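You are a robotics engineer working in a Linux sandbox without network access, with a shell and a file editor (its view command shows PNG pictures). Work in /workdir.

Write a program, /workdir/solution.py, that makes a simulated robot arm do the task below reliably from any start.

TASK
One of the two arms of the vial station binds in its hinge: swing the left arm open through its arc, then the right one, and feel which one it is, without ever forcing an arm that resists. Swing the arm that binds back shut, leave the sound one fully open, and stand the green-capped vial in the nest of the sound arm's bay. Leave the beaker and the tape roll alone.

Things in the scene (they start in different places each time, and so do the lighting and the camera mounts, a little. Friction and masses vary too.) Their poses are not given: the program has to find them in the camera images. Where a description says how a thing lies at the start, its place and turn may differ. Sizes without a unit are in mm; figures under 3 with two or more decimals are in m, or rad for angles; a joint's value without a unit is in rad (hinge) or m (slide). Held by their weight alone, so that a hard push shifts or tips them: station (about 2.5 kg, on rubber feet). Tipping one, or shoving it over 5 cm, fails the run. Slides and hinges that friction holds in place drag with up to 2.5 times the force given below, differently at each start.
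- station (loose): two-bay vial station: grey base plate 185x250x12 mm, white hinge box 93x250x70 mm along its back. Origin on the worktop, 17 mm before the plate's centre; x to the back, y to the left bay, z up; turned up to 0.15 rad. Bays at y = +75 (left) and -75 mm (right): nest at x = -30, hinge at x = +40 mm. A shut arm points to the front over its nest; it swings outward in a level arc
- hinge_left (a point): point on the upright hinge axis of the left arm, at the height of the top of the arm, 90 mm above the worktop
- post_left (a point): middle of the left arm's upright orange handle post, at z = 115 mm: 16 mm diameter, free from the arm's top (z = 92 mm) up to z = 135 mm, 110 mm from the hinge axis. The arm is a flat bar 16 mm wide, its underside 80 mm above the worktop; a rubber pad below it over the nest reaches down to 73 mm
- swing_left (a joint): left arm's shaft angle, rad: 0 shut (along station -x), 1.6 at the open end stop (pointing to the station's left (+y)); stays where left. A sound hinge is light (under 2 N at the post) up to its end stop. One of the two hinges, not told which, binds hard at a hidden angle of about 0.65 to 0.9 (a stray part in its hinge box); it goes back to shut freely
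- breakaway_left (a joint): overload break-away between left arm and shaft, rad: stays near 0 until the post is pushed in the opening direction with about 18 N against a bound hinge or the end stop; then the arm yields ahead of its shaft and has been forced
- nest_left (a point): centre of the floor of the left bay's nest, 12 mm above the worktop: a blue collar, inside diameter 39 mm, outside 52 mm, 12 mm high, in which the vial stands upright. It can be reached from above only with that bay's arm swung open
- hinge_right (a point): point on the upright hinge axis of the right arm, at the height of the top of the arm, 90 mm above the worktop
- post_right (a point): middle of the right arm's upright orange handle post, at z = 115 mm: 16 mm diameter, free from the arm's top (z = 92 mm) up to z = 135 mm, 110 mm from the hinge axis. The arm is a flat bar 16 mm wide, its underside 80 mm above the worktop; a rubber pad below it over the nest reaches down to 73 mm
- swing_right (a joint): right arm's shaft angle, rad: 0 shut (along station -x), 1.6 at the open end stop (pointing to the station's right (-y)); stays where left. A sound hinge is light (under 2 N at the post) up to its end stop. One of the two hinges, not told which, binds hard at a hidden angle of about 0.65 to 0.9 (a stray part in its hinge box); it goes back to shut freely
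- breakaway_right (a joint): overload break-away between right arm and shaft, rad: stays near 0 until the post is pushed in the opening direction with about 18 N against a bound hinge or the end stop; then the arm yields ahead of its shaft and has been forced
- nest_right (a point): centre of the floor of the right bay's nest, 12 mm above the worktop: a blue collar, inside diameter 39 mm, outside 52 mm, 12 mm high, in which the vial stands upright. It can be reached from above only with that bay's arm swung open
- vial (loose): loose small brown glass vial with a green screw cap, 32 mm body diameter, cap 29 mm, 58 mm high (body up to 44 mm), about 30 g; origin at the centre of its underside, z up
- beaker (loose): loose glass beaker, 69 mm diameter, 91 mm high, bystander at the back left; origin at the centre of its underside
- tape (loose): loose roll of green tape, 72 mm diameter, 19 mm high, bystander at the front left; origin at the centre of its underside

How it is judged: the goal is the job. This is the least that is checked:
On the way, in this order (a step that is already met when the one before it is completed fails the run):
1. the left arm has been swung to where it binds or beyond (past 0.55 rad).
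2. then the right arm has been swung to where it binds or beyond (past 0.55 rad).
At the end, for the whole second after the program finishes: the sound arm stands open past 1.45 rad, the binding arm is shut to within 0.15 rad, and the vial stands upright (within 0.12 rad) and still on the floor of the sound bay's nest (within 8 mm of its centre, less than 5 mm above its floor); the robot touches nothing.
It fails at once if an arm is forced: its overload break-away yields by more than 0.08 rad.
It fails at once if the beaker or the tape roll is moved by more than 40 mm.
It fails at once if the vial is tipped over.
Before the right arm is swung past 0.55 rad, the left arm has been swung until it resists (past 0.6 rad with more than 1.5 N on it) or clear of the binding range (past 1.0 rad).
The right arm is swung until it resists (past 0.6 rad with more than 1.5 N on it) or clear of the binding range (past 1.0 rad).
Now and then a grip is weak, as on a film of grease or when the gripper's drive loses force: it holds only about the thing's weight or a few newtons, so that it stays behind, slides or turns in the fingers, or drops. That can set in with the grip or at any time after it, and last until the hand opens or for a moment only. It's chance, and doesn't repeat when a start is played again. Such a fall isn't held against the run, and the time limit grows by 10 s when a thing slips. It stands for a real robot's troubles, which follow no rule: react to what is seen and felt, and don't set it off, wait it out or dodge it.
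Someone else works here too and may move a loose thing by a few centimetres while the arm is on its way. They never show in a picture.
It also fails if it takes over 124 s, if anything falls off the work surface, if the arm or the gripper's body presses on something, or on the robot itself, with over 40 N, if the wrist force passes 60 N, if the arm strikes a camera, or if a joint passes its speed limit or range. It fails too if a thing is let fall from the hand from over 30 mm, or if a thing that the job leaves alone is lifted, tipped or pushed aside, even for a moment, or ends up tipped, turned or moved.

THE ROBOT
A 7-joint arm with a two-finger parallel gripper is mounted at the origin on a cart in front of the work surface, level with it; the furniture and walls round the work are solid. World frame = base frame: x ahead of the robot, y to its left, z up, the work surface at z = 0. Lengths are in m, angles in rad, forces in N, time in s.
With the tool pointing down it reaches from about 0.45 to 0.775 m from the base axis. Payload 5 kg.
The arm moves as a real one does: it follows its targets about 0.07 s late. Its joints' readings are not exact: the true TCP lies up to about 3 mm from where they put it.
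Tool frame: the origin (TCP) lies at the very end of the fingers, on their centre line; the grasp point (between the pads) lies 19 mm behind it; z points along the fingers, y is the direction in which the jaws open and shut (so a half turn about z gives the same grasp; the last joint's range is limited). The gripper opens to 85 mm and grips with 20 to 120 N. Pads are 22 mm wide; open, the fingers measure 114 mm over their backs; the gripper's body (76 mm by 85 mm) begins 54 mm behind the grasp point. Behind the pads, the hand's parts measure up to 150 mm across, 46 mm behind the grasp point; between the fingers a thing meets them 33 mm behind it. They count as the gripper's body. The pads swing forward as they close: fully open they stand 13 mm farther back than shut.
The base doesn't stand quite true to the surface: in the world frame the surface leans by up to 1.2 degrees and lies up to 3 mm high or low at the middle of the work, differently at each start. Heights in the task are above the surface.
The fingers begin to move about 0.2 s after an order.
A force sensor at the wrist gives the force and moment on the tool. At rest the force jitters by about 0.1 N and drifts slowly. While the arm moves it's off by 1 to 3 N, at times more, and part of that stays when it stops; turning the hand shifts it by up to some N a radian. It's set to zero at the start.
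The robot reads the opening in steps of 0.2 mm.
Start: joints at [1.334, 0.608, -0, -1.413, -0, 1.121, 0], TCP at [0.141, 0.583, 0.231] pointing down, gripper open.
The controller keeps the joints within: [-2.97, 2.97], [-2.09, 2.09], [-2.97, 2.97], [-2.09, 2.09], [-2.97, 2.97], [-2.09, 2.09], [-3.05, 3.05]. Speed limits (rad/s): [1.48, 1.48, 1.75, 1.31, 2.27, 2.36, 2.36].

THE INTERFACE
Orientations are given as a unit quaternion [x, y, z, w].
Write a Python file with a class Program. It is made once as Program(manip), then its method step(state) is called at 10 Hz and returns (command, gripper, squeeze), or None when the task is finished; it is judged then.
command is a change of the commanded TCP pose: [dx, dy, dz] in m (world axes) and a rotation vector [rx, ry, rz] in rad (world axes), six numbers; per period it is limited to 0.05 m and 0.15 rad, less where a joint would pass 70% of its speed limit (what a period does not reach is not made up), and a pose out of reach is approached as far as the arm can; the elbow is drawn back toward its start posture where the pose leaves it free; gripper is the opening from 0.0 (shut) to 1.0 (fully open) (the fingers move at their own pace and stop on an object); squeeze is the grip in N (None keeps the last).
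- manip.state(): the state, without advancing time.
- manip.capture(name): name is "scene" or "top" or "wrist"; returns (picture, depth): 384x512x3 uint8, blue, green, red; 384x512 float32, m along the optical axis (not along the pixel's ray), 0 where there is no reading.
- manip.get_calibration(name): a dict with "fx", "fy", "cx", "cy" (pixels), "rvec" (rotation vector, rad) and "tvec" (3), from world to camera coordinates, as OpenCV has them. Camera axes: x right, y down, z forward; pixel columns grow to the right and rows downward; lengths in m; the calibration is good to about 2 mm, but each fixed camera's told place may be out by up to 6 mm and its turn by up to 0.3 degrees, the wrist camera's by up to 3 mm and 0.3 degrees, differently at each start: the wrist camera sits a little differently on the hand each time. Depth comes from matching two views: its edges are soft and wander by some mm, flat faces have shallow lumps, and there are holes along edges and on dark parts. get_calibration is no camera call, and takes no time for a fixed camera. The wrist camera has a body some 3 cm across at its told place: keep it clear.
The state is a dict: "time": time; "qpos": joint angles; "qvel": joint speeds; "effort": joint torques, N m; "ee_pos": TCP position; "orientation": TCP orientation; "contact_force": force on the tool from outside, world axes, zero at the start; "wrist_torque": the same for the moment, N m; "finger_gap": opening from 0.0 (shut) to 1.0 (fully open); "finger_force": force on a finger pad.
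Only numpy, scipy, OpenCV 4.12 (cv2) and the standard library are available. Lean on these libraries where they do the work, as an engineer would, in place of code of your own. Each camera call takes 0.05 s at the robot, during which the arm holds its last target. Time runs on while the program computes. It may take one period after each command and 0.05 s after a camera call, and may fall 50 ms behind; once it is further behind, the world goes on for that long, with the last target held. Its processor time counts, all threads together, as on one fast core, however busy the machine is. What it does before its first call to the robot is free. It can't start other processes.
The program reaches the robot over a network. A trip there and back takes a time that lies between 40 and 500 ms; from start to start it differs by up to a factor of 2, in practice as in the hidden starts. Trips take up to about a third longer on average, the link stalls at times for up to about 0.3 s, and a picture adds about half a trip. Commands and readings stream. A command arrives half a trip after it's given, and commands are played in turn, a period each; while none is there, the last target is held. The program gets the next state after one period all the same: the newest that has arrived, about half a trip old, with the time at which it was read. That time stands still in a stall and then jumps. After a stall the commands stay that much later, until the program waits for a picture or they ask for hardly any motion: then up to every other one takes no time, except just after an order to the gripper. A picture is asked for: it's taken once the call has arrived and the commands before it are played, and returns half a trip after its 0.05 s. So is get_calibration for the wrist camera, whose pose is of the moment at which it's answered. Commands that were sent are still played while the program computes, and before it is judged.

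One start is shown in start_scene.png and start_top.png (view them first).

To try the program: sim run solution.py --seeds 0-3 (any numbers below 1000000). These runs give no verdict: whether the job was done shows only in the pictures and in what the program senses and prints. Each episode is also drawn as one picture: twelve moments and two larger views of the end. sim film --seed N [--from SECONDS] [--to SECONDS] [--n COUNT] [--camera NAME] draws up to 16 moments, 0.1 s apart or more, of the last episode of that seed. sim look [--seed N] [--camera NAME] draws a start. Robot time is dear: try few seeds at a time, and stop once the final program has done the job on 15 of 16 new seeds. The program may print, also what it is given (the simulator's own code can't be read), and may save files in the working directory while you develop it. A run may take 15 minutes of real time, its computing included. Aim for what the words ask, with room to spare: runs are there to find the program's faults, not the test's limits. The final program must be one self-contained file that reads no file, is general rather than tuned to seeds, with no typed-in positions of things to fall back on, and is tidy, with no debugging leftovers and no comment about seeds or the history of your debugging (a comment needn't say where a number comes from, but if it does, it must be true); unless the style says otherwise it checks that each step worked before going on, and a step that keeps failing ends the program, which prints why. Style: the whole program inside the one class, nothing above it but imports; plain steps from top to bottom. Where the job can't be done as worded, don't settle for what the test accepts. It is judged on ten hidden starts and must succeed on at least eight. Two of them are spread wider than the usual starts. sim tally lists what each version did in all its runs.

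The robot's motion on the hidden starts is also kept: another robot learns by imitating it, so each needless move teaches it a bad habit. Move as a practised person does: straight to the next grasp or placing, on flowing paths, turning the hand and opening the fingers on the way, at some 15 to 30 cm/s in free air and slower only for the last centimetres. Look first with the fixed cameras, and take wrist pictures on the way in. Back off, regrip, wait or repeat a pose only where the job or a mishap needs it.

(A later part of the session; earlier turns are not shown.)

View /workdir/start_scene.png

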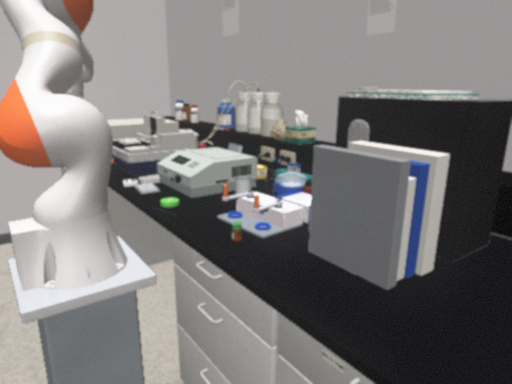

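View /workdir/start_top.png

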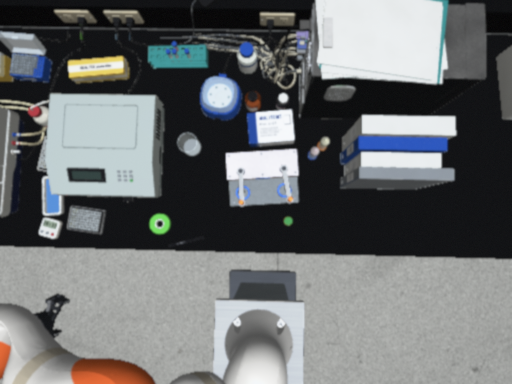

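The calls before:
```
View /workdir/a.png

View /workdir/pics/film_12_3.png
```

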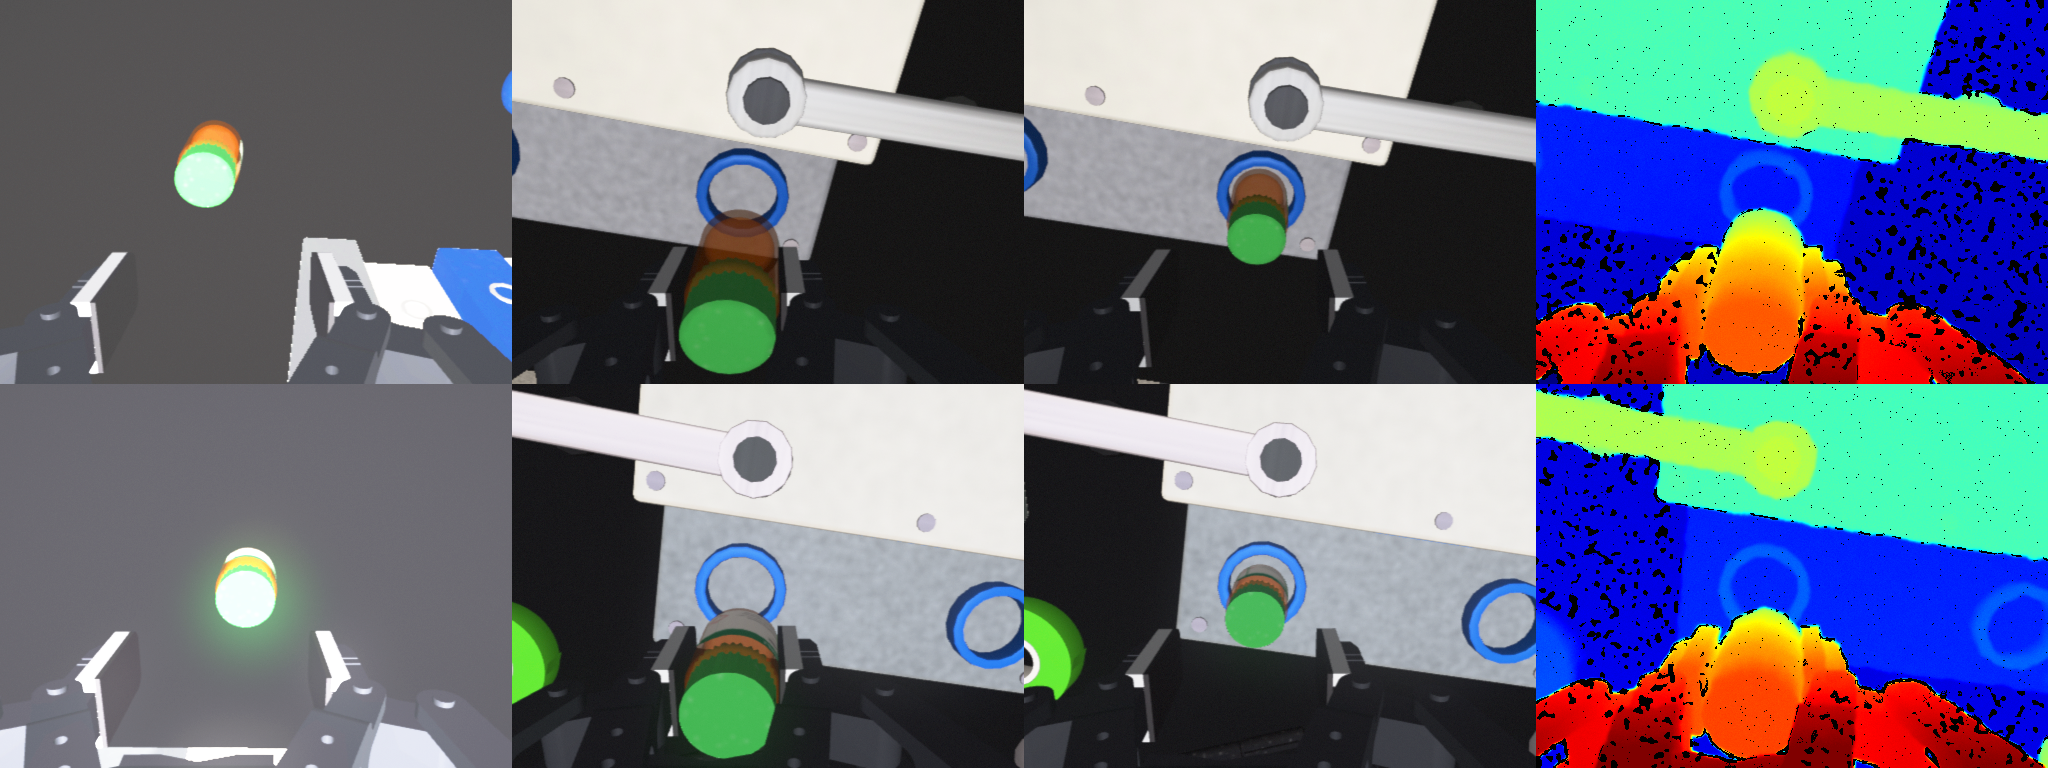

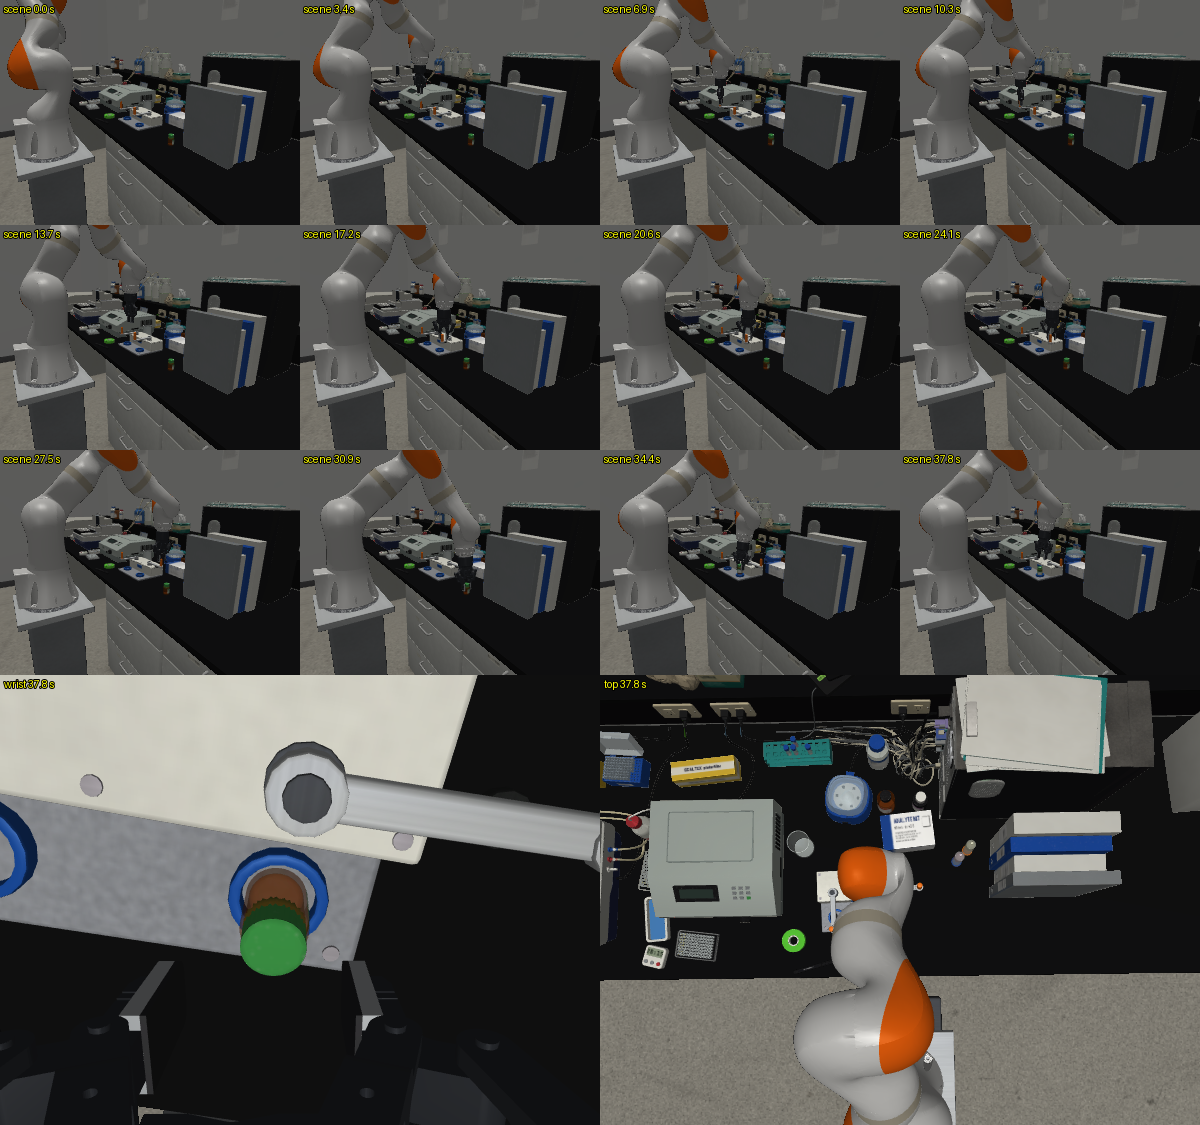

